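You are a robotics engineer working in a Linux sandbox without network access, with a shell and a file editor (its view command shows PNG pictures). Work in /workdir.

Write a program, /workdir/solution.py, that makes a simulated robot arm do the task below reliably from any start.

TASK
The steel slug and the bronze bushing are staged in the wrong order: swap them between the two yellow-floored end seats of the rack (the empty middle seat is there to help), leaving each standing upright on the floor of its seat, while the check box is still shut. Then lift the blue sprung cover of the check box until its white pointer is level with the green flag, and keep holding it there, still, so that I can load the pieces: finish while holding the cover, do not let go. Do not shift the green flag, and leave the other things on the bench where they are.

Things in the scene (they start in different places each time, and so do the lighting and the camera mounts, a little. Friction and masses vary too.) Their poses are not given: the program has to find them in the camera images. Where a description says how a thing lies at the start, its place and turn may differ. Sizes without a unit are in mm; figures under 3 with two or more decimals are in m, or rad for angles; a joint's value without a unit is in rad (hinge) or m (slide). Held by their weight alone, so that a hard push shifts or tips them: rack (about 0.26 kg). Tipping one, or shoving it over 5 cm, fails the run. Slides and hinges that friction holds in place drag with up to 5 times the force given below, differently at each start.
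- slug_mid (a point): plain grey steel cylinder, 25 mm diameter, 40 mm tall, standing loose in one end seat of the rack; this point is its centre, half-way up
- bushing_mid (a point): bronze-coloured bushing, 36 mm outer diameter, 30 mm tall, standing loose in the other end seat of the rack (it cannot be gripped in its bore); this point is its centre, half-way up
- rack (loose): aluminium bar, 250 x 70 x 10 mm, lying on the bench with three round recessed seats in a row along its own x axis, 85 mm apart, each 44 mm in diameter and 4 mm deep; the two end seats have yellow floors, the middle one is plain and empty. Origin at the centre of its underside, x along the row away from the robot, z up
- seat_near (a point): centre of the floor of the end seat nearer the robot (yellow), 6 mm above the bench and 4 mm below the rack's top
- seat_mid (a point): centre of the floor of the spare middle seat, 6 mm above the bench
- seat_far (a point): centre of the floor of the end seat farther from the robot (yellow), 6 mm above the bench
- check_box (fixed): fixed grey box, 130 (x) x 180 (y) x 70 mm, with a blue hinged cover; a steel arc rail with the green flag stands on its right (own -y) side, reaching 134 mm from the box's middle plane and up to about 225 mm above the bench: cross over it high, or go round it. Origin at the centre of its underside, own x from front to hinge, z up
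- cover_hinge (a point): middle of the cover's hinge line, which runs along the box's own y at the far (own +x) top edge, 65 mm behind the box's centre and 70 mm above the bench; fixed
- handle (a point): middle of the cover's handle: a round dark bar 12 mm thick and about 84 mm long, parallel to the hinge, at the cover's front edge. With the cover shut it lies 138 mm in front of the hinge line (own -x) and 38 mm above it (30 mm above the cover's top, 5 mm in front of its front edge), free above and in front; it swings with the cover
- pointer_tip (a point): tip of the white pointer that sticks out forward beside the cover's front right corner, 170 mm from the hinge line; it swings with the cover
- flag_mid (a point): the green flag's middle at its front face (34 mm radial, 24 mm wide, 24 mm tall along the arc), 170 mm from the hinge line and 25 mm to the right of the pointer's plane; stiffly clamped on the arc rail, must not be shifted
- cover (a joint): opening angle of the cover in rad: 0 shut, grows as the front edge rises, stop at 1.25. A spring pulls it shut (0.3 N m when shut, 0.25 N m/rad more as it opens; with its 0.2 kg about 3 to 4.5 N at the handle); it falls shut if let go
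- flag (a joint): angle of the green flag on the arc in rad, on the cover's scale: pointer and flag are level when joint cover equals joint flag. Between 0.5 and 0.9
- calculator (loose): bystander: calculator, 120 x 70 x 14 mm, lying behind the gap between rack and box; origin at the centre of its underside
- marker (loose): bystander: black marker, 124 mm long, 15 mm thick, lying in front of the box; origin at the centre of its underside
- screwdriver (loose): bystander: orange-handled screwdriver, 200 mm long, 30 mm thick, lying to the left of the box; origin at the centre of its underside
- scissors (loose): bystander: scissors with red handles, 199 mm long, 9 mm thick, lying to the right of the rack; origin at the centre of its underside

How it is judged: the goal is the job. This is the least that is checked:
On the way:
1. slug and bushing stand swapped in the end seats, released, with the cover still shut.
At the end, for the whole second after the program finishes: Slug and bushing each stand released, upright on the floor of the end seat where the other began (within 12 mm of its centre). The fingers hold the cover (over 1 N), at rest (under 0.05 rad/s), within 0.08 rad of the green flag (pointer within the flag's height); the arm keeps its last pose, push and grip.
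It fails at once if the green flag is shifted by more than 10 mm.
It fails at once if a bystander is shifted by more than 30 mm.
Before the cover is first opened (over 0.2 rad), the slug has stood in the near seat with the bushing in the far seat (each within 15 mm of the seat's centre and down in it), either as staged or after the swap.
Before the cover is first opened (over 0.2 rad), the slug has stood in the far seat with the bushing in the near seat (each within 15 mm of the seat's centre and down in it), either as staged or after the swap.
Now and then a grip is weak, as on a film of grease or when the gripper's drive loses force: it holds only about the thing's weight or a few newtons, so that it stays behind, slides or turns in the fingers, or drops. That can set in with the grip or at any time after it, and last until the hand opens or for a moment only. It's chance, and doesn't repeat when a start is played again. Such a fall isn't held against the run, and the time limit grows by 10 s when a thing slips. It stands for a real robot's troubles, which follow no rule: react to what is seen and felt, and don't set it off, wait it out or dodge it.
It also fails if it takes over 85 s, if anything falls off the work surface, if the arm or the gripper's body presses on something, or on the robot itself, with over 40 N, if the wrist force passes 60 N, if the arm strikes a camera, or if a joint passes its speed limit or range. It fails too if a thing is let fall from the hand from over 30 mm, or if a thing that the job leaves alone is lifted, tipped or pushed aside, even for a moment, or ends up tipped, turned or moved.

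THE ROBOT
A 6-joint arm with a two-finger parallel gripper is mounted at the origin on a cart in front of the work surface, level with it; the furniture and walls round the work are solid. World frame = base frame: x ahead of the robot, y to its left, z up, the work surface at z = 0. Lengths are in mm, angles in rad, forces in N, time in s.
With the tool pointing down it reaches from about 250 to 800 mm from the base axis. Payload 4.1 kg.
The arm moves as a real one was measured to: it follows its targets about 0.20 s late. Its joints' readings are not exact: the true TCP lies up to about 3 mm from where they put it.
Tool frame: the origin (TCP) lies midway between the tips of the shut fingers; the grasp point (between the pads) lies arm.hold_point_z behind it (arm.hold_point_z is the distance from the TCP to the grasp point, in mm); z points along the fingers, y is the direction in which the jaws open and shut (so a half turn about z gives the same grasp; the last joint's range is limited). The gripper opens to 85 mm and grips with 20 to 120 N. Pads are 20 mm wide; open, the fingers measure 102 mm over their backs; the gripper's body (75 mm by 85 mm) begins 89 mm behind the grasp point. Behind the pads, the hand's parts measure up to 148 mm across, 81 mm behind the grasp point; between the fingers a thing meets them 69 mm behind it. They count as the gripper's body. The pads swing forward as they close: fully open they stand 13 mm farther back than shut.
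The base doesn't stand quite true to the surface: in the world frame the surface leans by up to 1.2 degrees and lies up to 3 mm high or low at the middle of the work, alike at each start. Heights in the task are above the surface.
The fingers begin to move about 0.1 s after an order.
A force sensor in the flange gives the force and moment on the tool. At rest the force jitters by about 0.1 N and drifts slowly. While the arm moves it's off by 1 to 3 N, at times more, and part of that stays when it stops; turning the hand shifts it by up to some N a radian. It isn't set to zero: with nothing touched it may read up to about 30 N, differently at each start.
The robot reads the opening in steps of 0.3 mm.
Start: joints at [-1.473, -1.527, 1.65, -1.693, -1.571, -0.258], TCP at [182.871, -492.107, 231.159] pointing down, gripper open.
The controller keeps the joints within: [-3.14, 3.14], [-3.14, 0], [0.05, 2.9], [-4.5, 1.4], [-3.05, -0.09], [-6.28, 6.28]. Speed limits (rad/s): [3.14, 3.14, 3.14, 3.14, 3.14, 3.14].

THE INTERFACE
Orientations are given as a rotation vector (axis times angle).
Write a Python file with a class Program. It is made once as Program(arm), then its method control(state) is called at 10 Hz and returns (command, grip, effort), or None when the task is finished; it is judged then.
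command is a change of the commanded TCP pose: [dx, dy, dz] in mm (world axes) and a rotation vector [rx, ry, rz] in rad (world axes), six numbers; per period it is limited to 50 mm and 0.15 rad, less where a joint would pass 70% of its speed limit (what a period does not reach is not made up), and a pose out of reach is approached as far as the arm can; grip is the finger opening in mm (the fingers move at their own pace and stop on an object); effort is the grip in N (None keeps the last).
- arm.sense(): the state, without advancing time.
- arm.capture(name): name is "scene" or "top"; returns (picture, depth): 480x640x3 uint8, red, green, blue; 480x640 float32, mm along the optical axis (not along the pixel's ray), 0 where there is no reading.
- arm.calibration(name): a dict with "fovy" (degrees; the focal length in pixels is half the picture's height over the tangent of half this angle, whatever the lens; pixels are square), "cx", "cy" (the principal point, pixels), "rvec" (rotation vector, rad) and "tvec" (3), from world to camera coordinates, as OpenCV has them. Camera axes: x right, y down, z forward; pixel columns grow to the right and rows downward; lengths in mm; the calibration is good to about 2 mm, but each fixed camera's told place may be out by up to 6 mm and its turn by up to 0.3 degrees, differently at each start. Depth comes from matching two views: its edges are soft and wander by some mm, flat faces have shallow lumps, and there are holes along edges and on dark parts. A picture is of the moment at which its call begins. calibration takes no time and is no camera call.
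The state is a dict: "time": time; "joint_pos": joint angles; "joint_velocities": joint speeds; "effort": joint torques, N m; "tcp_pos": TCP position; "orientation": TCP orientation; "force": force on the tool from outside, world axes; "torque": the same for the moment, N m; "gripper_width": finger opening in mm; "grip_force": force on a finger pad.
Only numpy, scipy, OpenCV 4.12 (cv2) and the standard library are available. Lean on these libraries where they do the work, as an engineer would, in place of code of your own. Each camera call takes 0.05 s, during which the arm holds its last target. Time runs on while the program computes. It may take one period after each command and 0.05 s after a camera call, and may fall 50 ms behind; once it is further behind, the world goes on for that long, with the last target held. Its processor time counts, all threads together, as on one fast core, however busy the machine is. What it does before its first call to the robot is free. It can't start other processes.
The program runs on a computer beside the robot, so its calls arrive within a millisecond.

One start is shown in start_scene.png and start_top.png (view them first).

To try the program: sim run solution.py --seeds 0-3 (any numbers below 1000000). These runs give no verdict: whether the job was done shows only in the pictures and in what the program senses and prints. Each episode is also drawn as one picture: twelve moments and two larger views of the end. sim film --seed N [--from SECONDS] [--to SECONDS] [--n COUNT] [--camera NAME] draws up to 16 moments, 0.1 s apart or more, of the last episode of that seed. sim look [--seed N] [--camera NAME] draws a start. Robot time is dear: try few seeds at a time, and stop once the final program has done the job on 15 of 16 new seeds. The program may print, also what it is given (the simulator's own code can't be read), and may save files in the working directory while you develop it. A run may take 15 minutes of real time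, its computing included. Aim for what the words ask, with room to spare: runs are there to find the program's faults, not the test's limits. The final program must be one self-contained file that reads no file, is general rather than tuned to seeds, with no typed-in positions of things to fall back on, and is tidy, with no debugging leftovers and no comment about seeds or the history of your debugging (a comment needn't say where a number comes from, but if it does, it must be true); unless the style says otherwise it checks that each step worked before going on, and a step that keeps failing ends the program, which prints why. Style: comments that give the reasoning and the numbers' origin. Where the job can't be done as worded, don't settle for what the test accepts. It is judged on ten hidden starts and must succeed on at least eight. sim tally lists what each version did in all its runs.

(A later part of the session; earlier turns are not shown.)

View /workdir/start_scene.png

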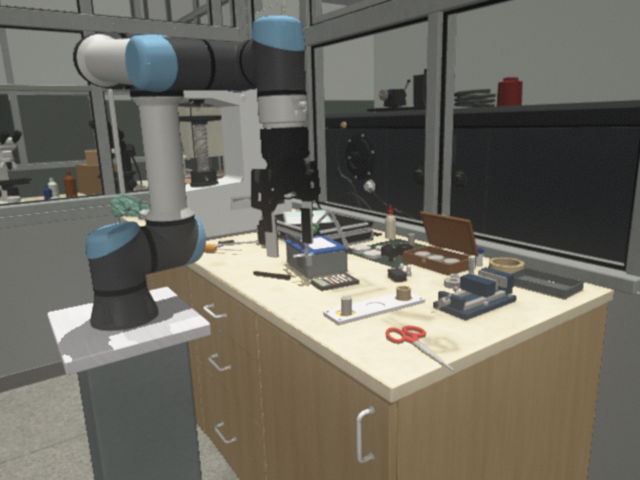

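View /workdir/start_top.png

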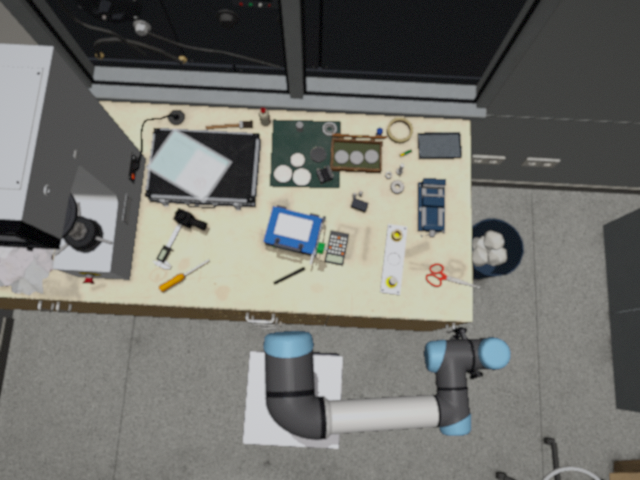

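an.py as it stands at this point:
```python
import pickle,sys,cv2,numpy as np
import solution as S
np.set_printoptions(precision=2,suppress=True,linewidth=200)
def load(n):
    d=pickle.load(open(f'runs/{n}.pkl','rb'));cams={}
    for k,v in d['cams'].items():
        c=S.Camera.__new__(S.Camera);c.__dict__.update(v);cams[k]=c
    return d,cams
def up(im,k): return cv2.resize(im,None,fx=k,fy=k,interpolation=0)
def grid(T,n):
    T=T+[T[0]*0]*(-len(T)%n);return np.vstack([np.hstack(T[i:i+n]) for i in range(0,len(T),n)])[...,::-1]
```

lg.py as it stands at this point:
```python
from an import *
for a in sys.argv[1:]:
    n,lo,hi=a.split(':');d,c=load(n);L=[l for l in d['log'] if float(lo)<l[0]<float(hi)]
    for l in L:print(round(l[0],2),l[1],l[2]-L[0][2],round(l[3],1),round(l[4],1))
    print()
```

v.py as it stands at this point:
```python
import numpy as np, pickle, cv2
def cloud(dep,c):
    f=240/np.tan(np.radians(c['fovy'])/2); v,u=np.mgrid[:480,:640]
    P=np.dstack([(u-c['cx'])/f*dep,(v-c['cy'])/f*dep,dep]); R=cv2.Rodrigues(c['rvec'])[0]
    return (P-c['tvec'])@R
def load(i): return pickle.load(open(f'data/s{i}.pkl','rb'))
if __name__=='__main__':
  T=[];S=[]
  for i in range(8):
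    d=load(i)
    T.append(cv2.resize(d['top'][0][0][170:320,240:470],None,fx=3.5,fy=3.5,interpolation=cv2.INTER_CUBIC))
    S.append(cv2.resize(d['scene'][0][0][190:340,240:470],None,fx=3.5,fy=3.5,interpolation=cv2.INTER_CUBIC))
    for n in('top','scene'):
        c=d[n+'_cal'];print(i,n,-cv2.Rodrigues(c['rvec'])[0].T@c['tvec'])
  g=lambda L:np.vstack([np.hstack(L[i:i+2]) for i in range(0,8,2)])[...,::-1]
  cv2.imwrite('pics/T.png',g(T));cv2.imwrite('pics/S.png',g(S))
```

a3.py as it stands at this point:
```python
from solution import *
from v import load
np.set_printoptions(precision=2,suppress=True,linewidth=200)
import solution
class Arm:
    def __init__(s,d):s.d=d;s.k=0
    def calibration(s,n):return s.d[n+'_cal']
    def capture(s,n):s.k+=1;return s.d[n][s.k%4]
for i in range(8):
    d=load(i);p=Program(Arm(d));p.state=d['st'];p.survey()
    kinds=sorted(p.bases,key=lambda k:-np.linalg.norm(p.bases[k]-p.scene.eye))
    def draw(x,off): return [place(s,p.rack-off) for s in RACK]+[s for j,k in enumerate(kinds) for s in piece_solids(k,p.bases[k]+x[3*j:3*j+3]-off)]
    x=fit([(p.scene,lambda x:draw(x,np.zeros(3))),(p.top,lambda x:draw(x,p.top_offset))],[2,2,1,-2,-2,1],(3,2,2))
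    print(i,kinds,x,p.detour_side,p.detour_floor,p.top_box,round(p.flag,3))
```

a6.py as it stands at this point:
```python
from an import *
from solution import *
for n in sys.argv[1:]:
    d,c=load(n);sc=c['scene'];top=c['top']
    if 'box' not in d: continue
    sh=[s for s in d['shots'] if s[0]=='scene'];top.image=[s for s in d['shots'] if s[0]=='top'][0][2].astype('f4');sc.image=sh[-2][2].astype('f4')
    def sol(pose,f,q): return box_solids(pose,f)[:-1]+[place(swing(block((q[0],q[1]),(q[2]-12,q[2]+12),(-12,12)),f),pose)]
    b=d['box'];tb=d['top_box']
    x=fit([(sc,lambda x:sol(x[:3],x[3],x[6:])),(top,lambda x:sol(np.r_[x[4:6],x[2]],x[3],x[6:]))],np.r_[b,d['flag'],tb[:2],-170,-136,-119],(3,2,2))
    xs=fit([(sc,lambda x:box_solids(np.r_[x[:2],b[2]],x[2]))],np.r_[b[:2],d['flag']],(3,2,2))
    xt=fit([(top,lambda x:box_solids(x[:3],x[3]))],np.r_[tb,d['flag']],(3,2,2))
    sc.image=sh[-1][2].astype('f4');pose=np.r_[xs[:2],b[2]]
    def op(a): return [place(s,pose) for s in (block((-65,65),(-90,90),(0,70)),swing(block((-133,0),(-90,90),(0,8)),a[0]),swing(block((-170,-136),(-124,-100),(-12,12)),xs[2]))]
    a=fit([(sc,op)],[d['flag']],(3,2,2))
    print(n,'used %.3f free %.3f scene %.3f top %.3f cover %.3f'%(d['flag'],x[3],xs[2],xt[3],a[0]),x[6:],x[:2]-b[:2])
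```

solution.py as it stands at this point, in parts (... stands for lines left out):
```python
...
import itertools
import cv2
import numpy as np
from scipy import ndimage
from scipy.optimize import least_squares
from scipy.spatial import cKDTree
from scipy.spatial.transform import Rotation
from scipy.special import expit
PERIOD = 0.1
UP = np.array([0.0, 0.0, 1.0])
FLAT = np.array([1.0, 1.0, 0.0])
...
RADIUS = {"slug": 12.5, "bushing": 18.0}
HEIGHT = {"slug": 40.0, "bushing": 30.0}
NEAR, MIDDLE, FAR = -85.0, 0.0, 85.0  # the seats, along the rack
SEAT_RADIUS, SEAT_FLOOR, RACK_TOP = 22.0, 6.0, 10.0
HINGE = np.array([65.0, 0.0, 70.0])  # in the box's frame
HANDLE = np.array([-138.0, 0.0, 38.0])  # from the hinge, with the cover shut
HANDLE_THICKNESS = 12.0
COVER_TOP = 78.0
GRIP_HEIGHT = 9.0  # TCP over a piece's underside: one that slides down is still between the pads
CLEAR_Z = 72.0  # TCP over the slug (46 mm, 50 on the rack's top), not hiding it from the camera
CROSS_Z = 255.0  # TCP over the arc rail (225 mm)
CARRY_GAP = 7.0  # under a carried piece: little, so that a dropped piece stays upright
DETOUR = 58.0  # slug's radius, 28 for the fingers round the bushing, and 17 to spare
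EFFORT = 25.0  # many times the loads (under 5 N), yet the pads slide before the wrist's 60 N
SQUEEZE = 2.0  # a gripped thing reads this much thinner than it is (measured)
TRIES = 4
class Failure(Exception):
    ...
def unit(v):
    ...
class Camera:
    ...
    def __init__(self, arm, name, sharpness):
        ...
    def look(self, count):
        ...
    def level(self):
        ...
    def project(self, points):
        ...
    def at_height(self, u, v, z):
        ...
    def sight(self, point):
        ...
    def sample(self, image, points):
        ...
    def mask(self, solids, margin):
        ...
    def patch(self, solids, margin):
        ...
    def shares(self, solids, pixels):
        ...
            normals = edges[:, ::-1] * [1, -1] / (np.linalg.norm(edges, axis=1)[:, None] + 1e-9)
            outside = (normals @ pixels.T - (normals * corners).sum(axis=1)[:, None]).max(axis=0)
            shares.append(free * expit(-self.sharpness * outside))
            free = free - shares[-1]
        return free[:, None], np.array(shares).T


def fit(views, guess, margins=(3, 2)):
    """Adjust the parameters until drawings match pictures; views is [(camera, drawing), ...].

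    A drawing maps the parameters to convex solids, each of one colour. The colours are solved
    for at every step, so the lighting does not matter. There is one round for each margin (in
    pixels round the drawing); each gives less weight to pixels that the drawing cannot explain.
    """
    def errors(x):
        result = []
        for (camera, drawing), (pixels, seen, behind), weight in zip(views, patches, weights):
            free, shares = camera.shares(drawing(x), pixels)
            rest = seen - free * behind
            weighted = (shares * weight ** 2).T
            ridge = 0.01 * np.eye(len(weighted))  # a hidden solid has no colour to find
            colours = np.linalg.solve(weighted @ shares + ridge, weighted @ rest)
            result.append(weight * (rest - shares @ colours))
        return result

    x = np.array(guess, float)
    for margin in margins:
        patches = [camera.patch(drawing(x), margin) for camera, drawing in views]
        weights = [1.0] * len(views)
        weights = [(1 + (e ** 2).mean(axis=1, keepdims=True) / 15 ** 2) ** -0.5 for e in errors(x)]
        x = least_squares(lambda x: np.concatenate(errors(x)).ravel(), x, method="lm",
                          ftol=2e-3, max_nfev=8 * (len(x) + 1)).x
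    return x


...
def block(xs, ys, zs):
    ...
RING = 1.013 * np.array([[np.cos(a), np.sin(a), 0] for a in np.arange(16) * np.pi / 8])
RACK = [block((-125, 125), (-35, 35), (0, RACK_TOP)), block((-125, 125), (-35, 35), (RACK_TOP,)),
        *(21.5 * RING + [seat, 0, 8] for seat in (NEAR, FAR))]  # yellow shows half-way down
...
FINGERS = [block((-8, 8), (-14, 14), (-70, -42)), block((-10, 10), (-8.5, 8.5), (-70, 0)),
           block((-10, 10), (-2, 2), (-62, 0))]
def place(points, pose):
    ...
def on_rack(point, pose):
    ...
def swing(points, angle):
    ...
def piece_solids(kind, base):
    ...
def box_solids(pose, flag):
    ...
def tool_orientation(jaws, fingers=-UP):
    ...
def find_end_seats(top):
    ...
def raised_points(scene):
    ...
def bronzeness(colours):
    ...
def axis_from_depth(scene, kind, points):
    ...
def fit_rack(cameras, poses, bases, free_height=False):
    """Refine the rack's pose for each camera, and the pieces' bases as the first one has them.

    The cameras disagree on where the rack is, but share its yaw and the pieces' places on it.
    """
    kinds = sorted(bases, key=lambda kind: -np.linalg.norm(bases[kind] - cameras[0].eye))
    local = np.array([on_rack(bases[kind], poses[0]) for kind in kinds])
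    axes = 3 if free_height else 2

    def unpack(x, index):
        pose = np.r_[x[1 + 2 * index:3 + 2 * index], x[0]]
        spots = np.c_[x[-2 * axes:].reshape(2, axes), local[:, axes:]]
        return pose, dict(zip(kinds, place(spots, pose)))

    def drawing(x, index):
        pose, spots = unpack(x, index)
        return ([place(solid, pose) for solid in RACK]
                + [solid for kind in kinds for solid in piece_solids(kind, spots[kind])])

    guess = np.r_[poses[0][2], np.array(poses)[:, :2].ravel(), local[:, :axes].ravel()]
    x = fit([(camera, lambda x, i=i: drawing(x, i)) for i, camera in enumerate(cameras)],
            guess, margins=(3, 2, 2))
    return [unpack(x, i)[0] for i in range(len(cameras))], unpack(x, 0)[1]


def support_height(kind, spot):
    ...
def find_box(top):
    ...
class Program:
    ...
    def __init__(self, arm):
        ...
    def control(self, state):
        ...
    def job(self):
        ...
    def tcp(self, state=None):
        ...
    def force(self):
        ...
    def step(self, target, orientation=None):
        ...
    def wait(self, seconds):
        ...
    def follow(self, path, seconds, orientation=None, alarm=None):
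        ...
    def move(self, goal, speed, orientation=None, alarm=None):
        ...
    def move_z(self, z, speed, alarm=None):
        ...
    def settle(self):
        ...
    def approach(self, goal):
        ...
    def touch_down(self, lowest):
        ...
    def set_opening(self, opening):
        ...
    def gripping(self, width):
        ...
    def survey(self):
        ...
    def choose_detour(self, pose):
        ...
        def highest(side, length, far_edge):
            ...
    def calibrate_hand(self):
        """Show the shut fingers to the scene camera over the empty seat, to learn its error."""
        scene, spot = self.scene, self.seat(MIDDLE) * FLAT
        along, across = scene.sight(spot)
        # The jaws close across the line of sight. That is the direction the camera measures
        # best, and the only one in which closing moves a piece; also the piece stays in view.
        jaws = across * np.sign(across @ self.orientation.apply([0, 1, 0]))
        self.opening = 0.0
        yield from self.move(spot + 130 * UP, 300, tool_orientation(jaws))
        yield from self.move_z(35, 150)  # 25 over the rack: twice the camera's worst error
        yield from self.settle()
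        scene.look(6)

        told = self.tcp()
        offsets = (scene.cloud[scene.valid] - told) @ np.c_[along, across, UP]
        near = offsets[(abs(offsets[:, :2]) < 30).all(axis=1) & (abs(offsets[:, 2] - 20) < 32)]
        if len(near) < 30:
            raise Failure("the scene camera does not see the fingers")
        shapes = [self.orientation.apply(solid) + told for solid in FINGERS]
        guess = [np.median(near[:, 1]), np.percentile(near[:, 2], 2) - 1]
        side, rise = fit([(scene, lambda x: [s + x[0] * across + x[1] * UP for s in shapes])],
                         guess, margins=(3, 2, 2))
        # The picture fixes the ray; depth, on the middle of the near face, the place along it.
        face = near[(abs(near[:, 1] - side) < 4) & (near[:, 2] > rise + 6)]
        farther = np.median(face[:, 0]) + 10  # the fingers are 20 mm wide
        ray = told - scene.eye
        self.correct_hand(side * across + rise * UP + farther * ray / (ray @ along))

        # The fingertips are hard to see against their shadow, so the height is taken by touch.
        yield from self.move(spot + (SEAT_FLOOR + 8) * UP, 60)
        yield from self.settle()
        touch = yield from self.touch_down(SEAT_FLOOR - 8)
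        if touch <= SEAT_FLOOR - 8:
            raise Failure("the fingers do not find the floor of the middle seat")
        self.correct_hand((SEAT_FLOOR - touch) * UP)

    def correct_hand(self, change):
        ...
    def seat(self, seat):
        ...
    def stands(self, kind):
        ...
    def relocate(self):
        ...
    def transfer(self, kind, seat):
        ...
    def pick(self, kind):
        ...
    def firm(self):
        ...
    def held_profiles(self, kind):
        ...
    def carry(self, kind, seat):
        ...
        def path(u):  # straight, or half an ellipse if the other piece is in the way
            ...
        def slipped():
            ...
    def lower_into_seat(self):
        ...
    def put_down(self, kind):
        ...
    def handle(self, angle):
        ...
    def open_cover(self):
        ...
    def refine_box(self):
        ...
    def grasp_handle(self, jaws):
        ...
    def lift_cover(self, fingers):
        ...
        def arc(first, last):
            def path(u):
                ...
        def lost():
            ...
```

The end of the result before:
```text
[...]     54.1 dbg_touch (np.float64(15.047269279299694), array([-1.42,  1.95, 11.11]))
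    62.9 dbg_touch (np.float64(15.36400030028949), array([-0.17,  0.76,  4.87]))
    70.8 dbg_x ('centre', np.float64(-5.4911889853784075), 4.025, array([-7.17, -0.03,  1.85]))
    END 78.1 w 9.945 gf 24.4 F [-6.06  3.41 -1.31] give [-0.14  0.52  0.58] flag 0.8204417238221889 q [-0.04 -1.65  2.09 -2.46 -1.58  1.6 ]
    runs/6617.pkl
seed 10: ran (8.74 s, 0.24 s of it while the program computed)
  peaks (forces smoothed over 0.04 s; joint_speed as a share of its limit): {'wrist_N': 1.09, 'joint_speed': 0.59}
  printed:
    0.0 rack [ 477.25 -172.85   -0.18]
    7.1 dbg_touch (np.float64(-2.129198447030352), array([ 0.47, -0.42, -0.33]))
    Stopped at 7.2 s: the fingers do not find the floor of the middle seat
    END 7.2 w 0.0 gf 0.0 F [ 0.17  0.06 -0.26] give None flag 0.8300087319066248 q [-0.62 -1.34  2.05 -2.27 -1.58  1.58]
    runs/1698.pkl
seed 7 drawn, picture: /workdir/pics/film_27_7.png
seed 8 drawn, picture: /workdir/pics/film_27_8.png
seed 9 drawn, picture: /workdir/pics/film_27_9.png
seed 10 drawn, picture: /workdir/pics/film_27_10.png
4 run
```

```bash
cd /workdir; cat > a7.py <<'E'
from an import *
T=[]
for a in sys.argv[1:]:
    n,ix=a.split(':');d,c=load(n);sc=c['scene'];u,v=sc.project(np.r_[d['rack'][:2],20]).astype(int)
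    sh=[s for s in d['shots'] if s[0]=='scene'];print(n,[round(s[1],1) for s in sh],d['hand_eye'])
    for i in ix.split(','):
        s=sh[int(i)];T.append(up(s[2][v-40:v+22,u-50:u+50],5))
cv2.imwrite('pics/A.png',grid(T,3))
E
python3 a7.py 1698:0,1 1802:1,3,5,-1 6617:1,3,6; python3 lg.py 1802:11.5:14.5 1802:21:24 1802:37:41 6617:41:44 | cut -c1-70; sim film --seed 7 --from 55.2 --to 56.8 --n 9
```

View /workdir/pics/A.png

```text
1698 [0.0, 3.5, 7.2] [ 2.5   2.19 -4.94]
1802 [0.0, 3.7, 15.3, 17.5, 23.8, 25.9, 32.2, 34.3, 41.8, 41.8] [ 3.89  0.46 -0.86]
6617 [0.0, 3.6, 15.0, 17.1, 27.1, 34.8, 37.1, 44.9, 55.6, 64.4, 67.2, 78.1] [-2.33  4.16  3.29]
11.64 [ 417.93 -153.91   28.49] [0. 0. 0.] 23.0 25.7
11.79 [ 424.78 -152.98   28.37] [-0.22 -0.21  0.79] 23.0 25.7
11.94 [ 436.02 -151.56   28.36] [0.19 0.36 1.11] 27.0 0.0
12.09 [ 448.34 -149.94   28.3 ] [2.02 0.65 1.09] 27.0 0.0
12.19 [ 444.92 -150.36   28.17] [ 0.97 -0.22  1.77] 27.0 0.0
12.29 [ 440.05 -151.02   28.29] [1.03 0.14 1.89] 27.0 0.1
12.39 [ 437.99 -151.5    28.62] [2.02 0.22 5.  ] 22.7 27.0
12.49 [ 436.97 -151.65   28.64] [2.16 0.36 4.92] 22.7 27.0
12.59 [ 436.57 -151.65   28.62] [2.21 0.28 4.99] 22.7 27.0
12.69 [ 436.41 -151.66   28.61] [2.1  0.4  5.16] 22.7 27.0
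12.79 [ 436.35 -151.7    28.61] [2.13 0.24 5.21] 22.7 27.0
12.89 [ 436.36 -151.72   28.63] [2.02 0.4  5.06] 22.7 27.0
12.99 [ 436.35 -151.74   28.64] [2.18 0.41 4.91] 22.7 27.0
13.09 [ 436.34 -151.69   28.62] [2.26 0.42 4.98] 22.7 27.0
13.19 [ 436.34 -151.72   28.6 ] [1.88 0.71 6.28] 22.7 27.1
13.29 [ 436.27 -151.72   28.25] [1.26 0.66 2.09] 24.2 7.1
13.39 [ 436.07 -151.6    27.56] [ 1.17 -0.07  2.35] 24.2 6.2
13.49 [ 436.07 -151.62   26.94] [ 1.28 -0.16  2.41] 24.0 8.1
13.59 [ 436.07 -151.59   26.27] [1.22 0.13 2.95] 24.0 8.2
13.69 [ 436.06 -151.61   25.58] [1.11 0.45 2.56] 24.0 8.4
13.79 [ 436.05 -151.63   24.89] [0.78 0.51 2.78] 24.0 8.5
13.89 [ 436.4  -151.87   24.67] [-1.59  2.12 17.81] 22.7 30.4
13.99 [ 436.75 -152.13   24.59] [-2.31  2.75 23.3 ] 22.7 30.9
14.09 [ 436.64 -152.04   24.72] [ 1.22  0.45 10.5 ] 22.7 29.8
14.19 [ 436.   -151.56   24.4 ] [0.9  0.22 1.63] 28.6 0.0
14.29 [ 436.   -151.55   24.54] [0.92 0.22 1.49] 34.7 0.0
14.39 [ 435.95 -151.53   24.59] [0.71 0.26 1.53] 40.5 0.1
14.49 [ 435.96 -151.56   24.64] [0.88 0.41 1.87] 44.9 0.1

21.08 [ 424.8  -157.05   36.82] [0. 0. 0.] 49.0 0.0
21.18 [ 424.58 -157.     29.03] [-0.04 -0.99 -0.3 ] 49.0 0.0
21.28 [ 424.42 -156.94   23.79] [ 0.46 -0.63 -0.08] 49.0 0.0
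21.38 [ 424.39 -156.89   21.19] [ 0.22 -0.31 -0.13] 49.0 0.0
21.48 [ 424.37 -156.92   20.1 ] [ 0.11 -0.39  0.03] 49.0 0.0
21.58 [ 424.4  -156.9    19.69] [ 0.03 -0.58 -0.04] 49.0 0.0
21.68 [ 424.39 -156.92   19.52] [ 0.14 -0.18  0.1 ] 49.0 0.0
21.78 [ 424.38 -156.89   19.45] [ 0.18 -0.55  0.3 ] 43.1 0.0
21.88 [ 424.37 -156.93   19.44] [ 0.02 -0.4   0.19] 37.0 0.0
21.98 [ 424.36 -156.89   19.43] [-0.56 -0.41  0.51] 31.1 0.3
22.08 [ 424.58 -157.09   19.75] [-1.99  0.78  7.49] 27.0 23.0
22.18 [ 424.58 -157.07   19.75] [-2.17  0.55  7.26] 27.0 22.9
22.28 [ 424.57 -157.07   19.75] [-2.05  0.55  7.46] 27.0 22.9
22.38 [ 424.56 -157.08   19.76] [-2.16  0.47  7.48] 27.0 22.9
22.48 [ 424.56 -157.09   19.74] [-1.98  0.6   7.3 ] 27.0 22.9
22.58 [ 424.56 -157.08   19.74] [-2.2   0.54  7.56] 27.0 22.9
22.68 [ 424.41 -156.93   19.47] [-0.27 -0.54  0.04] 32.9 0.0
22.78 [ 424.41 -156.92   19.44] [-0.13 -0.69  0.06] 39.0 0.0
22.88 [ 424.38 -156.93   19.43] [-0.14 -0.53  0.22] 44.9 0.0
22.98 [ 424.38 -156.92   19.42] [ 0.16 -0.3   0.09] 44.9 0.0
23.08 [ 424.34 -156.88   19.59] [-0.09 -0.6   0.08] 44.9 0.0
23.18 [ 424.35 -156.86   21.52] [-0.09 -0.56 -0.65] 44.9 0.0
23.28 [ 424.44 -156.84   27.2 ] [ 0.36 -0.5  -0.83] 44.9 0.0
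23.38 [ 424.69 -156.97   36.67] [ 0.2  -0.57 -0.86] 44.9 0.0
23.48 [ 425.02 -157.11   48.26] [ 0.65 -0.64 -0.6 ] 44.9 0.0
23.58 [ 425.32 -157.24   59.45] [-0.24 -0.52  0.57] 44.9 0.0
23.68 [ 425.45 -157.23   67.52] [ 0.07 -0.33  0.11] 44.9 0.0
23.78 [ 425.41 -157.14   71.64] [ 0.67 -0.17 -0.24] 44.9 0.0

37.02 [ 423.16 -158.6    75.65] [0. 0. 0.] 49.0 0.0
37.12 [ 424.32 -157.     74.82] [-0.1  -0.11  0.01] 49.0 0.0
37.22 [ 424.79 -156.38   73.6 ] [-0.05 -0.44  0.66] 49.0 0.0
37.32 [ 424.94 -156.17   70.55] [ 0.16 -0.22  0.6 ] 49.0 0.0
37.42 [ 424.95 -156.09   65.24] [0.13 0.69 0.26] 49.0 0.0
37.52 [ 424.87 -156.05   58.01] [0.1  0.2  0.46] 49.0 0.0
37.62 [ 424.74 -156.08   49.54] [-0.16  0.27  0.62] 49.0 0.0
37.72 [ 424.58 -156.01   40.72] [ 0.67  0.45 -0.22] 49.0 0.0
37.82 [ 424.44 -155.98   32.48] [ 0.11  0.34 -0.15] 49.0 0.0
37.92 [ 424.26 -155.9    25.66] [-0.05  0.33 -0.12] 49.0 0.0
38.02 [ 424.16 -155.88   21.2 ] [0.02 0.3  0.49] 49.0 0.0
38.12 [ 424.08 -155.83   18.93] [0.14 0.34 0.41] 49.0 0.0
38.22 [ 424.07 -155.81   17.98] [-0.03  0.04  0.16] 49.0 0.0
38.32 [ 424.1  -155.85   17.66] [0.18 0.01 0.23] 49.0 0.0
38.42 [ 424.12 -155.84   17.53] [0.37 0.28 0.29] 49.0 0.0
38.52 [ 424.11 -155.86   17.48] [0.23 0.38 0.39] 43.1 0.0
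38.62 [ 424.1  -155.86   17.46] [ 0.18 -0.02  0.39] 37.0 0.0
38.72 [ 424.09 -155.85   17.45] [-0.11  0.23  0.58] 31.1 0.2
38.82 [ 424.3  -156.06   17.76] [-2.18  1.25  8.66] 27.0 22.6
38.92 [ 424.17 -155.93   17.6 ] [-0.07  0.65 -1.18] 23.2 23.4
39.02 [ 424.04 -155.81   17.41] [-0.68  0.25  0.07] 24.2 5.5
39.12 [ 424.03 -155.83   17.42] [-0.57  0.51 -0.05] 24.2 5.0
39.22 [ 423.99 -155.79   17.37] [-0.64  0.52  0.18] 24.2 4.8
39.37 [ 423.95 -155.73   17.47] [-0.47  0.62 -0.07] 24.2 4.8
39.52 [ 424.03 -155.79   18.97] [-0.73  0.51 -0.21] 24.2 4.6
39.62 [ 423.96 -155.76   18.6 ] [-1.24  0.24 -0.15] 24.2 4.6
39.72 [ 423.96 -155.71   17.96] [ 0.1   0.3  -0.22] 24.2 4.4
39.82 [ 423.96 -155.73   17.66] [-0.3   0.06  0.2 ] 24.2 4.5
39.92 [ 423.95 -155.74   17.51] [-0.19  0.25  0.32] 24.2 4.5
40.02 [ 423.96 -155.75   17.17] [0.12 0.32 0.46] 24.2 4.5
40.12 [ 423.96 -155.74   16.64] [ 0.18 -0.02  0.7 ] 24.2 4.6
40.22 [ 423.92 -155.74   16.  ] [ 0.33 -0.06  0.69] 24.2 4.7
40.32 [ 423.94 -155.73   15.32] [0.16 0.24 0.54] 24.2 4.7
40.42 [ 423.9  -155.75   14.73] [0.12 0.26 0.38] 24.2 4.8
40.52 [ 423.88 -155.69   14.79] [ 0.27  0.04 -0.33] 24.2 4.8
40.62 [ 423.9  -155.73   15.06] [ 0.17 -0.1   0.13] 30.1 0.0
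40.72 [ 423.89 -155.7    15.18] [0.12 0.05 0.07] 36.2 0.0
40.82 [ 423.9  -155.74   15.26] [ 0.15  0.19 -0.13] 42.1 0.0
40.92 [ 423.91 -155.71   15.28] [ 0.19 -0.01 -0.03] 44.9 0.0

41.08 [ 582.6  -216.72   16.03] [0. 0. 0.] 59.9 0.0
41.18 [ 582.63 -216.7    15.14] [0.14 0.01 0.02] 59.9 0.0
41.28 [ 582.65 -216.68   14.81] [-0.11 -0.25  0.04] 59.9 0.0
41.38 [ 582.63 -216.73   14.66] [ 0.02 -0.15  0.04] 59.9 0.0
41.48 [ 582.65 -216.7    14.63] [-0.03 -0.3  -0.03] 54.1 0.0
41.58 [ 582.61 -216.72   14.56] [-0.12 -0.17 -0.19] 47.9 0.0
41.68 [ 582.63 -216.73   14.59] [-0.26  0.08 -0.1 ] 41.8 0.0
41.78 [ 582.66 -216.72   14.61] [-0.23  0.04  0.14] 36.0 0.1
41.88 [ 582.85 -216.86   14.91] [0.06 0.23 2.71] 33.7 25.9
41.98 [ 582.84 -216.87   14.9 ] [-0.11  0.15  2.67] 33.7 25.9
42.08 [ 582.83 -216.83   14.87] [0.08 0.25 2.75] 33.7 25.9
42.18 [ 582.84 -216.84   14.89] [0.03 0.36 2.85] 33.7 25.9
42.33 [ 582.69 -216.74   14.83] [ 0.04  0.04 -0.48] 34.9 5.0
42.48 [ 582.67 -216.73   16.22] [-0.19 -0.12 -0.69] 34.9 6.5
42.58 [ 582.74 -216.79   15.95] [-0.59  0.29  0.39] 34.9 6.9
42.68 [ 582.7  -216.8    15.38] [-0.18  0.14  0.06] 34.9 7.0
42.78 [ 582.71 -216.79   15.11] [-0.4   0.14  0.29] 34.9 7.1
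42.88 [ 582.71 -216.78   14.96] [-0.22 -0.    0.47] 34.9 7.1
42.98 [ 582.71 -216.79   14.63] [-0.14  0.18  0.67] 34.9 7.2
43.08 [ 582.68 -216.81   14.07] [-0.12  0.12  0.28] 34.9 7.4
43.18 [ 582.7  -216.8    13.46] [-0.27  0.17  0.5 ] 34.9 7.5
43.28 [ 582.67 -216.76   12.76] [-0.3   0.3   0.44] 34.9 7.7
43.38 [ 582.66 -216.79   12.09] [-0.17  0.39  0.67] 34.9 6.7
43.48 [ 582.65 -216.76   11.47] [0.09 0.01 0.3 ] 34.9 6.8
43.58 [ 582.62 -216.75   11.59] [-0.11  0.05 -0.94] 34.9 6.7
43.68 [ 582.62 -216.75   11.85] [ 0.02 -0.13 -0.28] 40.8 0.0
43.78 [ 582.62 -216.76   12.  ] [ 0.1   0.14 -0.09] 46.9 0.0
43.88 [ 582.62 -216.78   12.07] [-0.18  0.12 -0.32] 52.8 0.0
43.98 [ 582.64 -216.77   12.11] [ 0.01  0.1  -0.45] 56.1 0.0

picture: /workdir/pics/part_0_7.png
```

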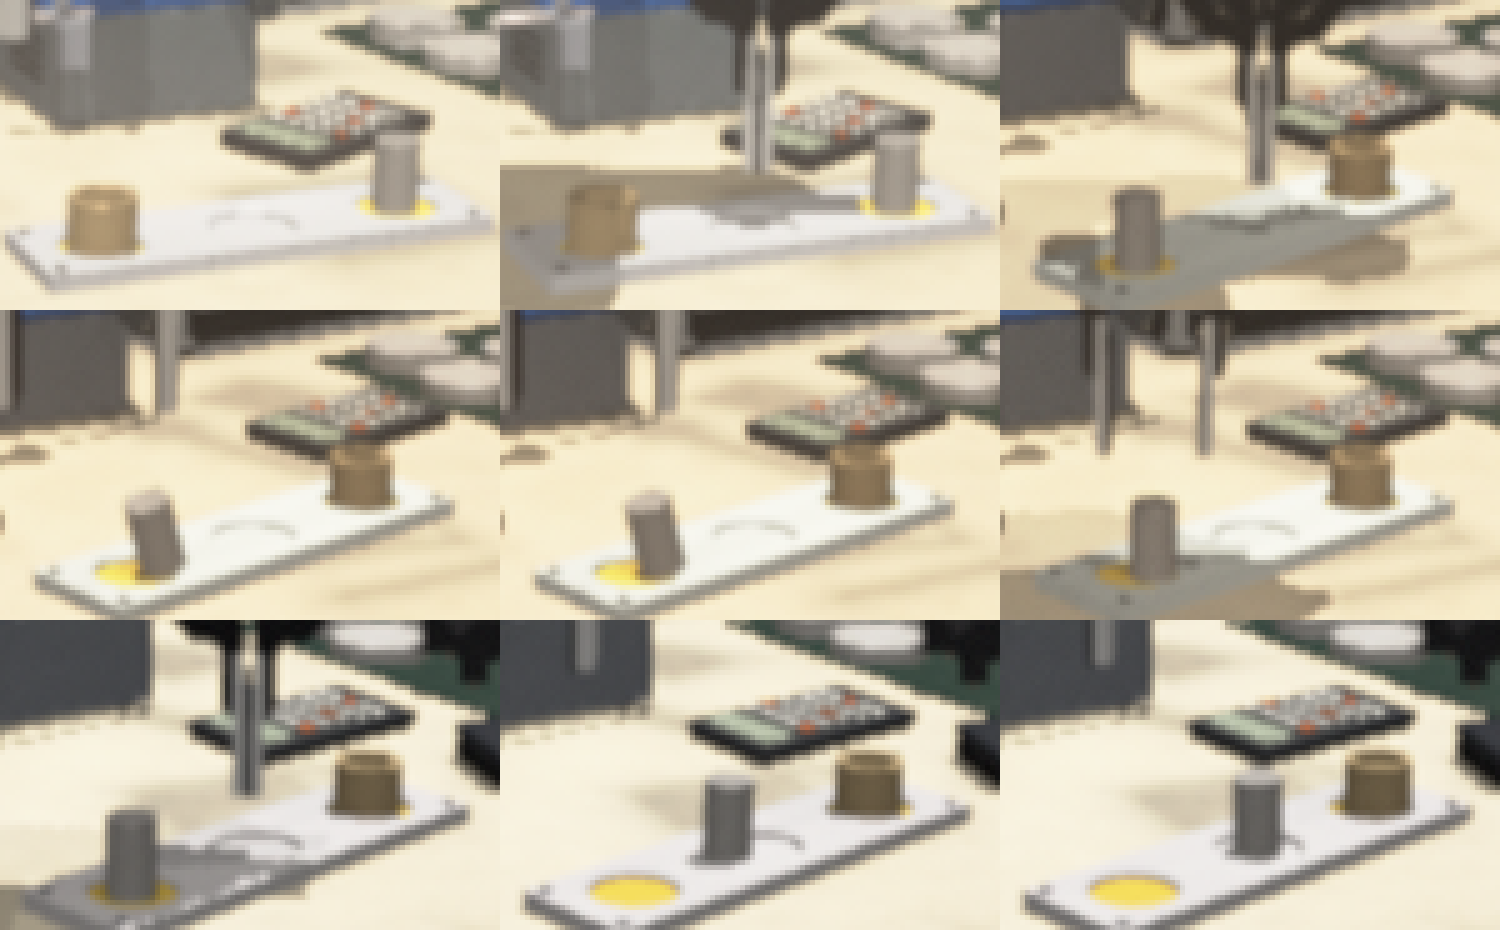

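```bash
cd /workdir; cat > cov.py <<'E'
_B4=Program
class Program(_B4):
    loose=0;trace=0
    def job(s):
        s.survey();yield from s.calibrate_hand();yield from s.move_z(72,100)
        r=np.random.default_rng(abs(int(s.arm.calibration('top')['tvec'][1]*1000))+SALT)
        s.plan=(PLAN or (r.integers(8,42),r.choice([20,30,60,85]),r.choice([3,6,15])));print(s.plan)
        yield from s.open_cover()
    def lift_cover(s,f):
        k=0
        for c in (g:=_W(super().lift_cover(f))):
            k+=1
            if s.plan and s.plan[0]==k: s.loose=s.plan[2];s.lw=s.plan[1];s.plan=None;s.trace=TR
            yield c
        return g.v
    def control(s,st):
        r=super().control(st)
        if s.trace: s.trace-=1;print(round(st['time'],1),on_rack(s.tcp(),s.box),s.force(),round(st['gripper_width'],1),round(st['grip_force'],1))
        if r and s.loose: s.loose-=1;r=(r[0],max(r[1],s.lw),r[2])
        return r
class _W:
    def __init__(s,g):s.g=g
    def __iter__(s): s.v=yield from s.g
E
(cat solution.py devtail.py cov.py; echo "SALT=0;PLAN=(23,60,6);TR=45") > dev.py; sim run dev.py --seeds 7 | grep -v -e hand_eye -e worst -e dbg_box -e detour
```

```text
seed 7: stopped at 17.16 s: the force at the wrist passed 60 N (17.16 s, 0.47 s of it while the program computed)
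  peaks (forces smoothed over 0.04 s; joint_speed as a share of its limit): {'wrist_N': 60.23, 'joint_speed': 0.6}
  printed:
    0.0 rack [ 497.15 -269.3    -0.14]
    6.5 dbg_touch (np.float64(2.5142560621046233), array([-3.25,  2.54, 13.01]))
    (23, 60, 6)
    16.3 [-30.75   0.04 159.61] [-7.47 -1.3  -2.79] 9.9 24.7
    16.4 [-27.17   0.06 163.36] [-8.11 -1.28 -1.43] 9.9 24.7
    16.5 [-23.28   0.09 167.02] [-1.83  0.18 -3.72] 23.5 1.7
    16.6 [-20.11   0.06 170.  ] [-1.23  0.02 -3.41] 38.5 1.6
    16.7 [-20.79   0.07 169.18] [-1.56  0.15 -3.48] 53.3 1.5
    16.8 [-22.37   0.14 167.67] [-2.16 -0.24 -3.12] 59.9 1.3
    16.9 [-23.12   0.13 166.97] [-2.74 -0.25 -3.14] 59.9 1.3
    17.0 [-23.21   0.22 166.9 ] [-3.67 -0.77 -2.89] 59.9 1.7
    17.1 [-21.61   0.04 169.72] [-51.05  -4.74  35.06] 55.6 22.5
seed 7 drawn, picture: /workdir/pics/film_28_7.png
1 run
```

```bash
cd /workdir; cat > a8.py <<'E'
from an import *
from solution import *
T=[]
for n,t in ((6617,17.1),(6617,37.1),(1802,17.5)):
    d,c=load(n);sc=c['scene'];top=c['top']
    for cam in (sc,top):
        s=min([s for s in d['shots'] if s[0]==cam.name],key=lambda s:abs(s[1]-t));cam.image=s[2].astype('f4');cam.cloud=s[3].astype('f4');cam.valid=s[4]
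    r=d['rack'];g={(6617,17.1):((-22,-1),(84,0)),(6617,37.1):((0,0),(88,-1)),(1802,17.5):((-75,-3),(83,0))}[n,t]
    m=raised_points(sc)
    for k,q in zip(('slug','bushing'),g):
        pts=sc.cloud[m&(np.linalg.norm(sc.cloud[...,:2]-place([*q,0],r)[:2],axis=2)<28)];print(k,'depth',on_rack(axis_from_depth(sc,k,pts),r))
    for z in (6,10):
      for dl in (-5,5):
        b={k:place([*q,z],r) for k,q in zip(('slug','bushing'),g)};b={k:v+dl*sc.sight(v)[0] for k,v in b.items()}
        P,B=fit_rack([sc,top],[r,r-d['top_offset']],b,True);P2,B2=fit_rack([sc,top],P,B,True)
        print(n,t,z,dl,[on_rack(B[k],P[0]) for k in b],[on_rack(B2[k],P2[0]) for k in b])
    for cam,off in((sc,0),(top,d['top_offset'])):
        u,v=cam.project(np.r_[(r-off)[:2],20]).astype(int);im=up(cam.image[v-40:v+40,u-45:u+45].astype('u1'),8)
        for k in B2:
            for s in piece_solids(k,B2[k]-off*FLAT if cam is top else B2[k]):
                cv2.polylines(im,[cv2.convexHull(((cam.project(s)-[u-45,v-40]+.5)*8).astype('i4'))],True,(255,0,0))
        T.append(im)
cv2.imwrite('pics/A.png',grid(T,2))
E
python3 a8.py
```

View /workdir/pics/A.png

```text
slug depth [-22.81  -2.22   0.  ]
bushing depth [84.24  0.01  0.  ]
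6617 17.1 6 -5 [array([-22.51,  -1.38,   6.16]), array([83.15, -0.45,  6.07])] [array([-22.06,  -0.95,   6.86]), array([83.18, -0.19,  6.56])]
6617 17.1 6 5 [array([-20.78,   0.08,   8.62]), array([84.34,  0.3 ,  7.64])] [array([-21.32,  -0.41,   9.7 ]), array([83.71,  0.02,  7.88])]
6617 17.1 10 -5 [array([-22.53,  -1.4 ,   9.63]), array([83.07, -0.54,  8.27])] [array([-22.08,  -1.  ,  10.11]), array([83.16, -0.24,  8.09])]
6617 17.1 10 5 [array([-20.68,   0.08,  10.68]), array([84.49,  0.23, 10.09])] [array([-21.06,  -0.27,  10.6 ]), array([83.98,  0.04,  9.54])]
slug depth [-1.56 -1.38  0.  ]
bushing depth [87.9  -2.98  0.  ]
6617 37.1 6 -5 [array([-1.29, -1.23,  7.42]), array([87.41, -1.81,  6.51])] [array([-0.64, -0.65,  7.26]), array([87.77, -1.53,  6.76])]
6617 37.1 6 5 [array([0.09, 0.  , 7.05]), array([88.53, -0.94,  7.12])] [array([-0.23, -0.27,  7.12]), array([88.29, -1.2 ,  7.15])]
6617 37.1 10 -5 [array([-1.41, -1.34,  7.85]), array([87.08, -1.99,  7.87])] [array([-0.65, -0.64,  7.33]), array([87.68, -1.58,  7.4 ])]
6617 37.1 10 5 [array([-0.01, -0.02,  8.49]), array([88.39, -1.07, 10.38])] [array([-0.38, -0.32,  7.4 ]), array([88.14, -1.3 , 10.03])]
slug depth [-74.93  -3.15   0.  ]
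bushing depth [83.6  -1.03  0.  ]
1802 17.5 6 -5 [array([-74.55,  -2.69,   5.93]), array([81.66,  0.09,  8.38])] [array([-74.59,  -2.8 ,   6.26]), array([81.54,  0.1 ,  8.68])]
1802 17.5 6 5 [array([-74.51,  -2.7 ,   6.89]), array([82.01,  0.18,  8.47])] [array([-74.67,  -2.84,   6.8 ]), array([81.62,  0.11,  8.68])]
1802 17.5 10 -5 [array([-74.59,  -2.76,   7.03]), array([81.69,  0.02,  8.65])] [array([-74.64,  -2.83,   6.84]), array([81.56,  0.11,  8.7 ])]
1802 17.5 10 5 [array([-74.48,  -2.82,   7.54]), array([81.94,  0.16,  8.98])] [array([-74.64,  -2.9 ,   7.04]), array([81.6 ,  0.11,  8.73])]
```

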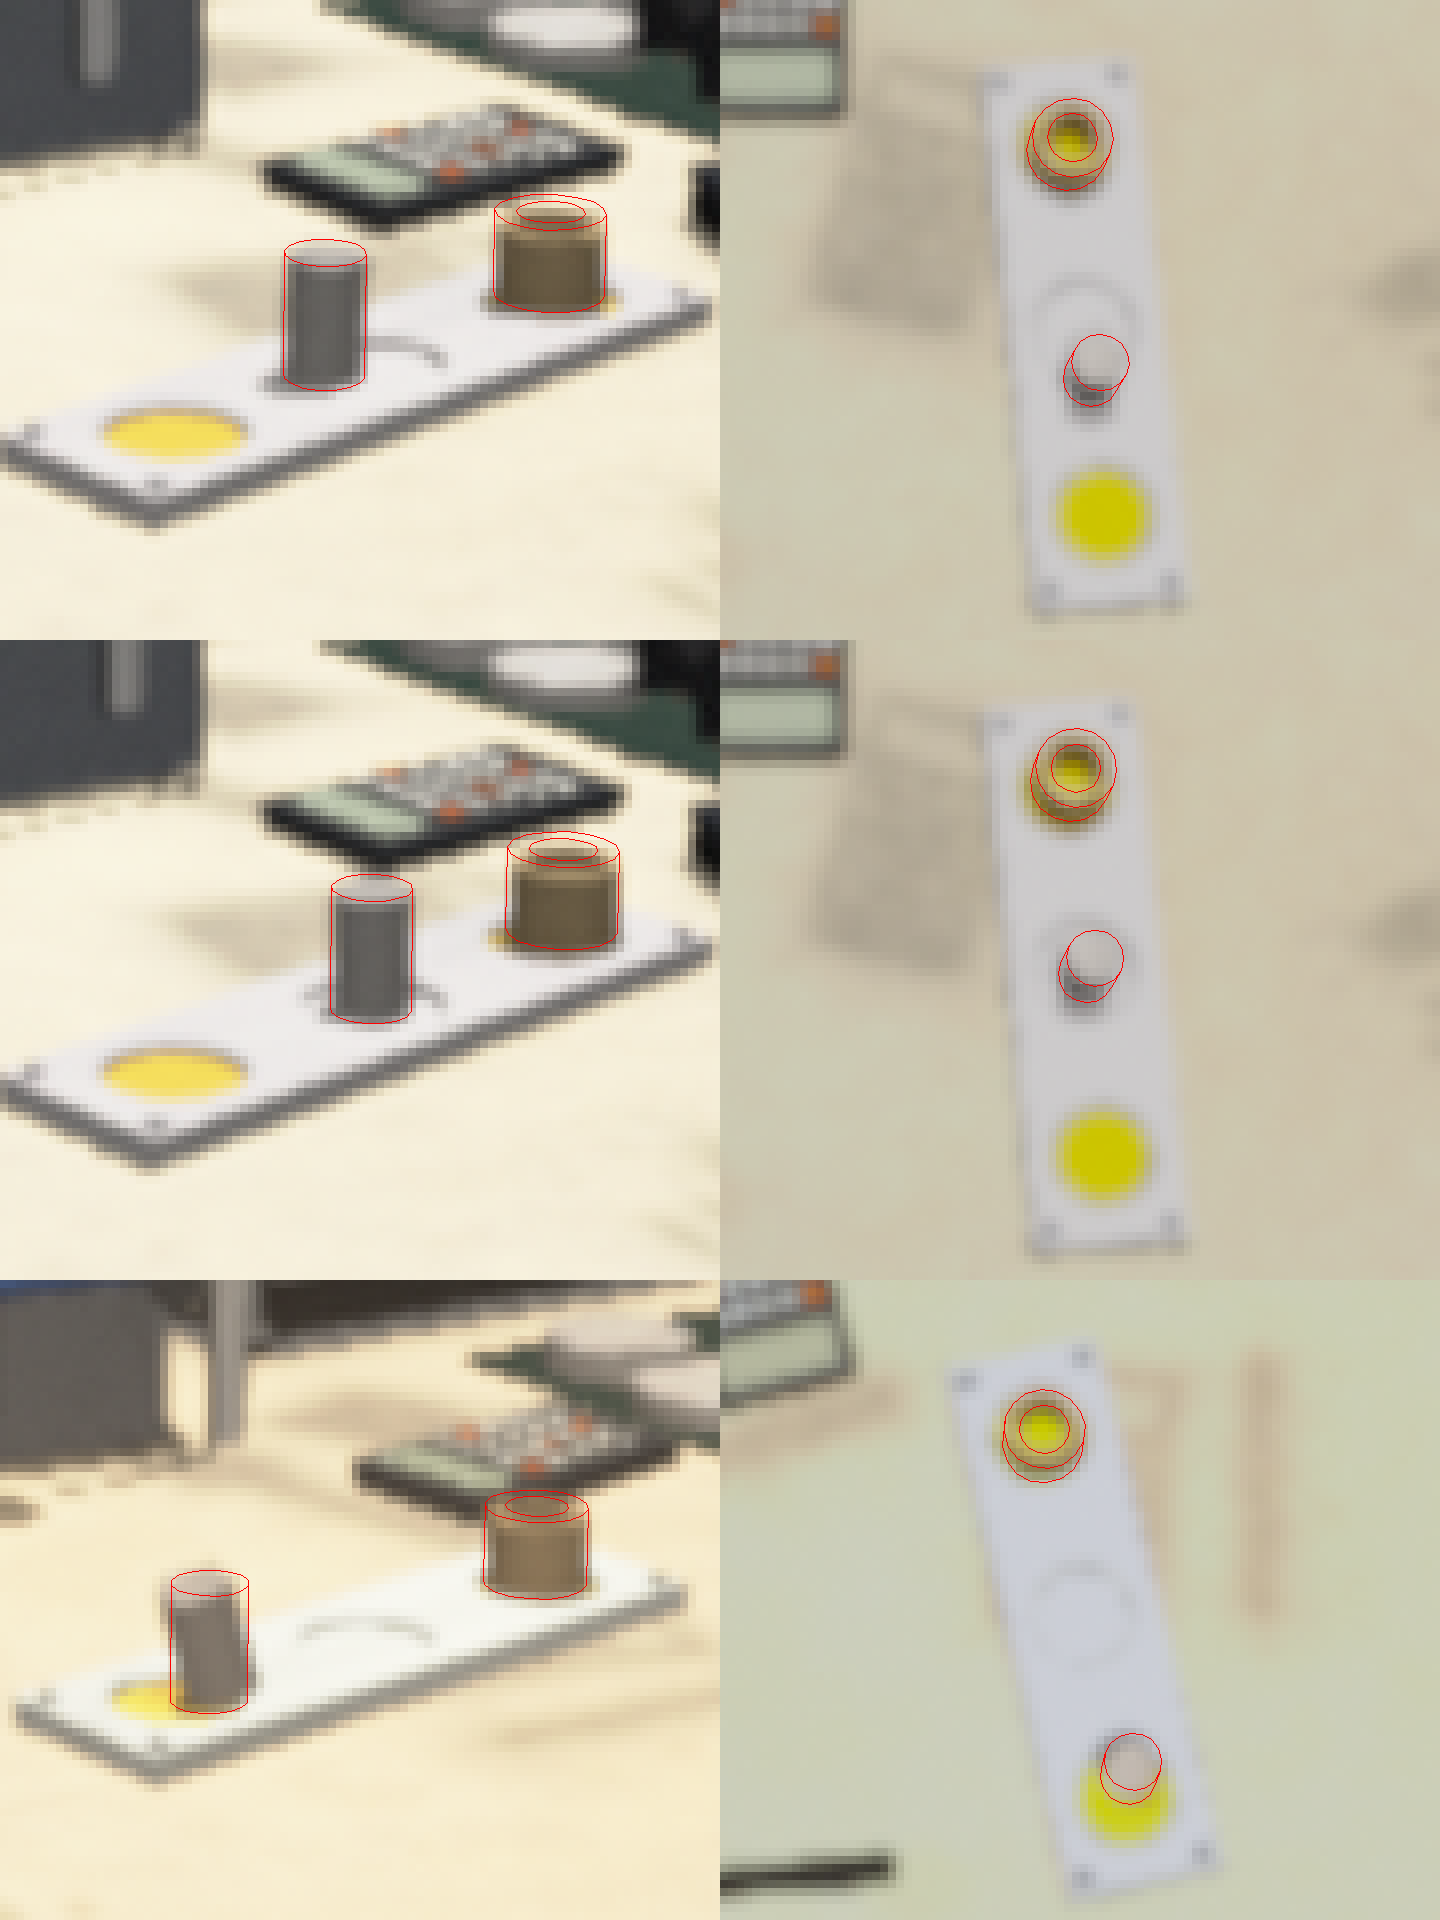

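```bash
cd /workdir; python3 - <<'E'
s=open('solution.py').read()
s=s.replace("def fit(views, guess, margins=(3, 2)):","def fit(views, guess):").replace(", margins=(3, 2, 2))",")")
s=s.replace("""There is one round for each margin (in
    pixels round the drawing); each gives less weight to pixels that the drawing cannot explain.""","""Round by round, the patch compared narrows
    and pixels that the drawing cannot explain (shadows, clutter) count for less.""")
s=s.replace("    for margin in margins:\n","    for margin, outlier in ((3, 80), (2, 40), (2, 20)):  # pixels, grey levels\n")
s=s.replace("weights = [(1 + (e ** 2).mean(axis=1, keepdims=True) / 15 ** 2) ** -0.5 for e in errors(x)]","weights = [(1 + ((e / outlier) ** 2).mean(axis=1, keepdims=True)) ** -0.5\n                   for e in errors(x)]").replace("ftol=2e-3","ftol=3e-4")
open('solution.py','w').write(s)
E
sed -i 's/,(3,2,2))/)/g' a3.py a6.py; export OMP_NUM_THREADS=1 OPENBLAS_NUM_THREADS=1; python3 a8.py
cat > a3.py <<'E'
from solution import *
from v import load
import time
np.set_printoptions(precision=2,suppress=True,linewidth=200)
class Arm:
    def __init__(s,d):s.d=d;s.k=0
    def calibration(s,n):return s.d[n+'_cal']
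    def capture(s,n):s.k+=1;return s.d[n][s.k%4]
for i in range(8):
    d=load(i);p=Program(Arm(d));p.state=d['st'];t=time.process_time();p.survey();t=time.process_time()-t
    P,B=fit_rack([p.scene,p.top],[p.rack,p.rack-p.top_offset],p.bases,True)
    print(i,round(t,2),p.rack,[on_rack(b,p.rack) for b in p.bases.values()],[on_rack(b,P[0]) for b in B.values()],p.top_box,round(p.flag,3))
E
python3 a3.py; python3 a6.py 3683 4363 3448 5735 2603 3622 8632 6617
```

```text
slug depth [-22.81  -2.22   0.  ]
bushing depth [84.24  0.01  0.  ]
6617 17.1 6 -5 [array([-22.14,  -1.01,  10.43]), array([82.95, -0.32,  8.08])] [array([-22.08,  -1.03,  10.91]), array([82.96, -0.37,  8.34])]
6617 17.1 6 5 [array([-21.97,  -0.9 ,  10.53]), array([83.19, -0.27,  8.33])] [array([-22.07,  -1.03,  10.92]), array([83.01, -0.35,  8.41])]
6617 17.1 10 -5 [array([-22.14,  -1.03,  10.58]), array([83.02, -0.38,  8.4 ])] [array([-22.08,  -1.03,  10.92]), array([82.98, -0.37,  8.42])]
6617 17.1 10 5 [array([-21.88,  -0.94,  11.33]), array([83.63, -0.26, 10.43])] [array([-21.96,  -0.97,  11.1 ]), array([83.44, -0.32, 10.12])]
slug depth [-1.56 -1.38  0.  ]
bushing depth [87.9  -2.98  0.  ]
6617 37.1 6 -5 [array([-0.84, -0.72,  7.38]), array([88.06, -1.48,  7.24])] [array([-0.82, -0.7 ,  7.38]), array([88.13, -1.49,  7.51])]
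6617 37.1 6 5 [array([-0.75, -0.65,  7.37]), array([88.11, -1.45,  7.57])] [array([-0.82, -0.7 ,  7.38]), array([88.12, -1.5 ,  7.59])]
6617 37.1 10 -5 [array([-0.92, -0.76,  7.45]), array([87.91, -1.52,  8.02])] [array([-0.83, -0.7 ,  7.38]), array([88.08, -1.49,  7.7 ])]
6617 37.1 10 5 [array([-0.97, -0.67,  7.46]), array([88.03, -1.59, 10.59])] [array([-0.98, -0.68,  7.36]), array([88.01, -1.62, 10.17])]
slug depth [-74.93  -3.15   0.  ]
bushing depth [83.6  -1.03  0.  ]
1802 17.5 6 -5 [array([-74.54,  -2.71,   6.43]), array([81.69,  0.08,  8.71])] [array([-74.56,  -2.72,   6.51]), array([81.66,  0.07,  8.91])]
1802 17.5 6 5 [array([-74.55,  -2.74,   6.61]), array([81.74,  0.09,  8.77])] [array([-74.56,  -2.72,   6.51]), array([81.67,  0.07,  8.84])]
1802 17.5 10 -5 [array([-74.57,  -2.72,   6.62]), array([81.7 ,  0.06,  8.79])] [array([-74.56,  -2.72,   6.51]), array([81.67,  0.07,  8.84])]
1802 17.5 10 5 [array([-74.59,  -2.69,   6.59]), array([81.49, -0.05, 10.62])] [array([-74.58,  -2.72,   6.51]), array([81.55,  0.02,  9.48])]
0 0.87 [ 531.   -312.04   -0.24] [array([85.56,  2.19,  6.  ]), array([-84.2 ,   2.23,   6.  ])] [array([84.65,  0.73,  7.36]), array([-84.38,   1.85,   6.18])] [530.35 126.47   0.14] 0.766
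1 0.58 [ 518.97 -178.25    0.23] [array([85.93, -1.01,  6.  ]), array([-85.3 ,   0.92,   6.  ])] [array([86.11, -0.9 ,  6.28]), array([-84.51,   1.73,   5.02])] [521.99 217.46  -0.15] 0.696
2 0.67 [ 474.61 -160.94   -0.2 ] [array([83.67,  1.66,  6.  ]), array([-85.93,  -0.06,   6.  ])] [array([83.31,  1.16,  6.57]), array([-87.65,  -5.53,   8.18])] [570.92 131.96   0.19] 0.81
3 0.55 [ 526.18 -291.23    0.04] [array([85.49, -1.31,  6.  ]), array([-86.84,  -0.17,   6.  ])] [array([86.24, -0.72,  5.61]), array([-85.19,   1.88,   4.59])] [541.79 210.29  -0.09] 0.802
4 0.6 [ 448.01 -247.24   -0.21] [array([86.34,  0.53,  6.  ]), array([-84.52,   0.38,   6.  ])] [array([86.51,  0.77,  6.06]), array([-84.  ,   1.92,   5.02])] [512.63 151.24   0.19] 0.915
5 0.58 [ 497.3  -107.51   -0.11] [array([83.1 ,  2.77,  6.  ]), array([-85.83,   1.65,   6.  ])] [array([82.85,  2.33,  6.26]), array([-86.36,   0.28,   8.15])] [552.24 187.08  -0.04] 0.732
6 0.7 [ 496.6  -267.9    -0.06] [array([86.55, -1.12,  6.  ]), array([-82.89,   0.9 ,   6.  ])] [array([86.38, -1.34,  6.2 ]), array([-83.07,   0.6 ,   6.35])] [528.25 181.54  -0.18] 0.605
7 0.56 [ 497.01 -269.44   -0.14] [array([87.14,  0.44,  6.  ]), array([-85.96,   1.54,   6.  ])] [array([87.17,  0.46,  6.  ]), array([-85.85,   1.71,   5.87])] [571.34  93.03   0.21] 0.853
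3683 used 0.744 free 0.756 scene 0.753 top 0.763 cover 0.721 [-165.33 -138.75 -110.63] [-0.25  0.32]
4363 used 0.693 free 0.683 scene 0.680 top 0.694 cover 0.681 [-165.62 -135.42 -110.91] [0.51 2.31]
3448 used 0.815 free 0.812 scene 0.820 top 0.811 cover 0.776 [-167.43 -138.63 -112.83] [0.8  1.17]
5735 used 0.792 free 0.778 scene 0.780 top 0.803 cover 0.763 [-160.17 -134.39 -111.27] [1.53 0.6 ]
2603 used 0.915 free 0.908 scene 0.916 top 0.916 cover 0.878 [-165.25 -138.01 -112.83] [-1.09  1.67]
3622 used 0.734 free 0.719 scene 0.717 top 0.733 cover 0.703 [-163.76 -137.56 -110.76] [1.31 2.28]
8632 used 0.634 free 0.629 scene 0.631 top 0.605 cover 0.617 [-171.16 -137.54 -112.78] [1.16 1.54]
6617 used 0.820 free 0.821 scene 0.820 top 0.814 cover 0.795 [-165.67 -137.22 -112.57] [1.23 3.28]
```

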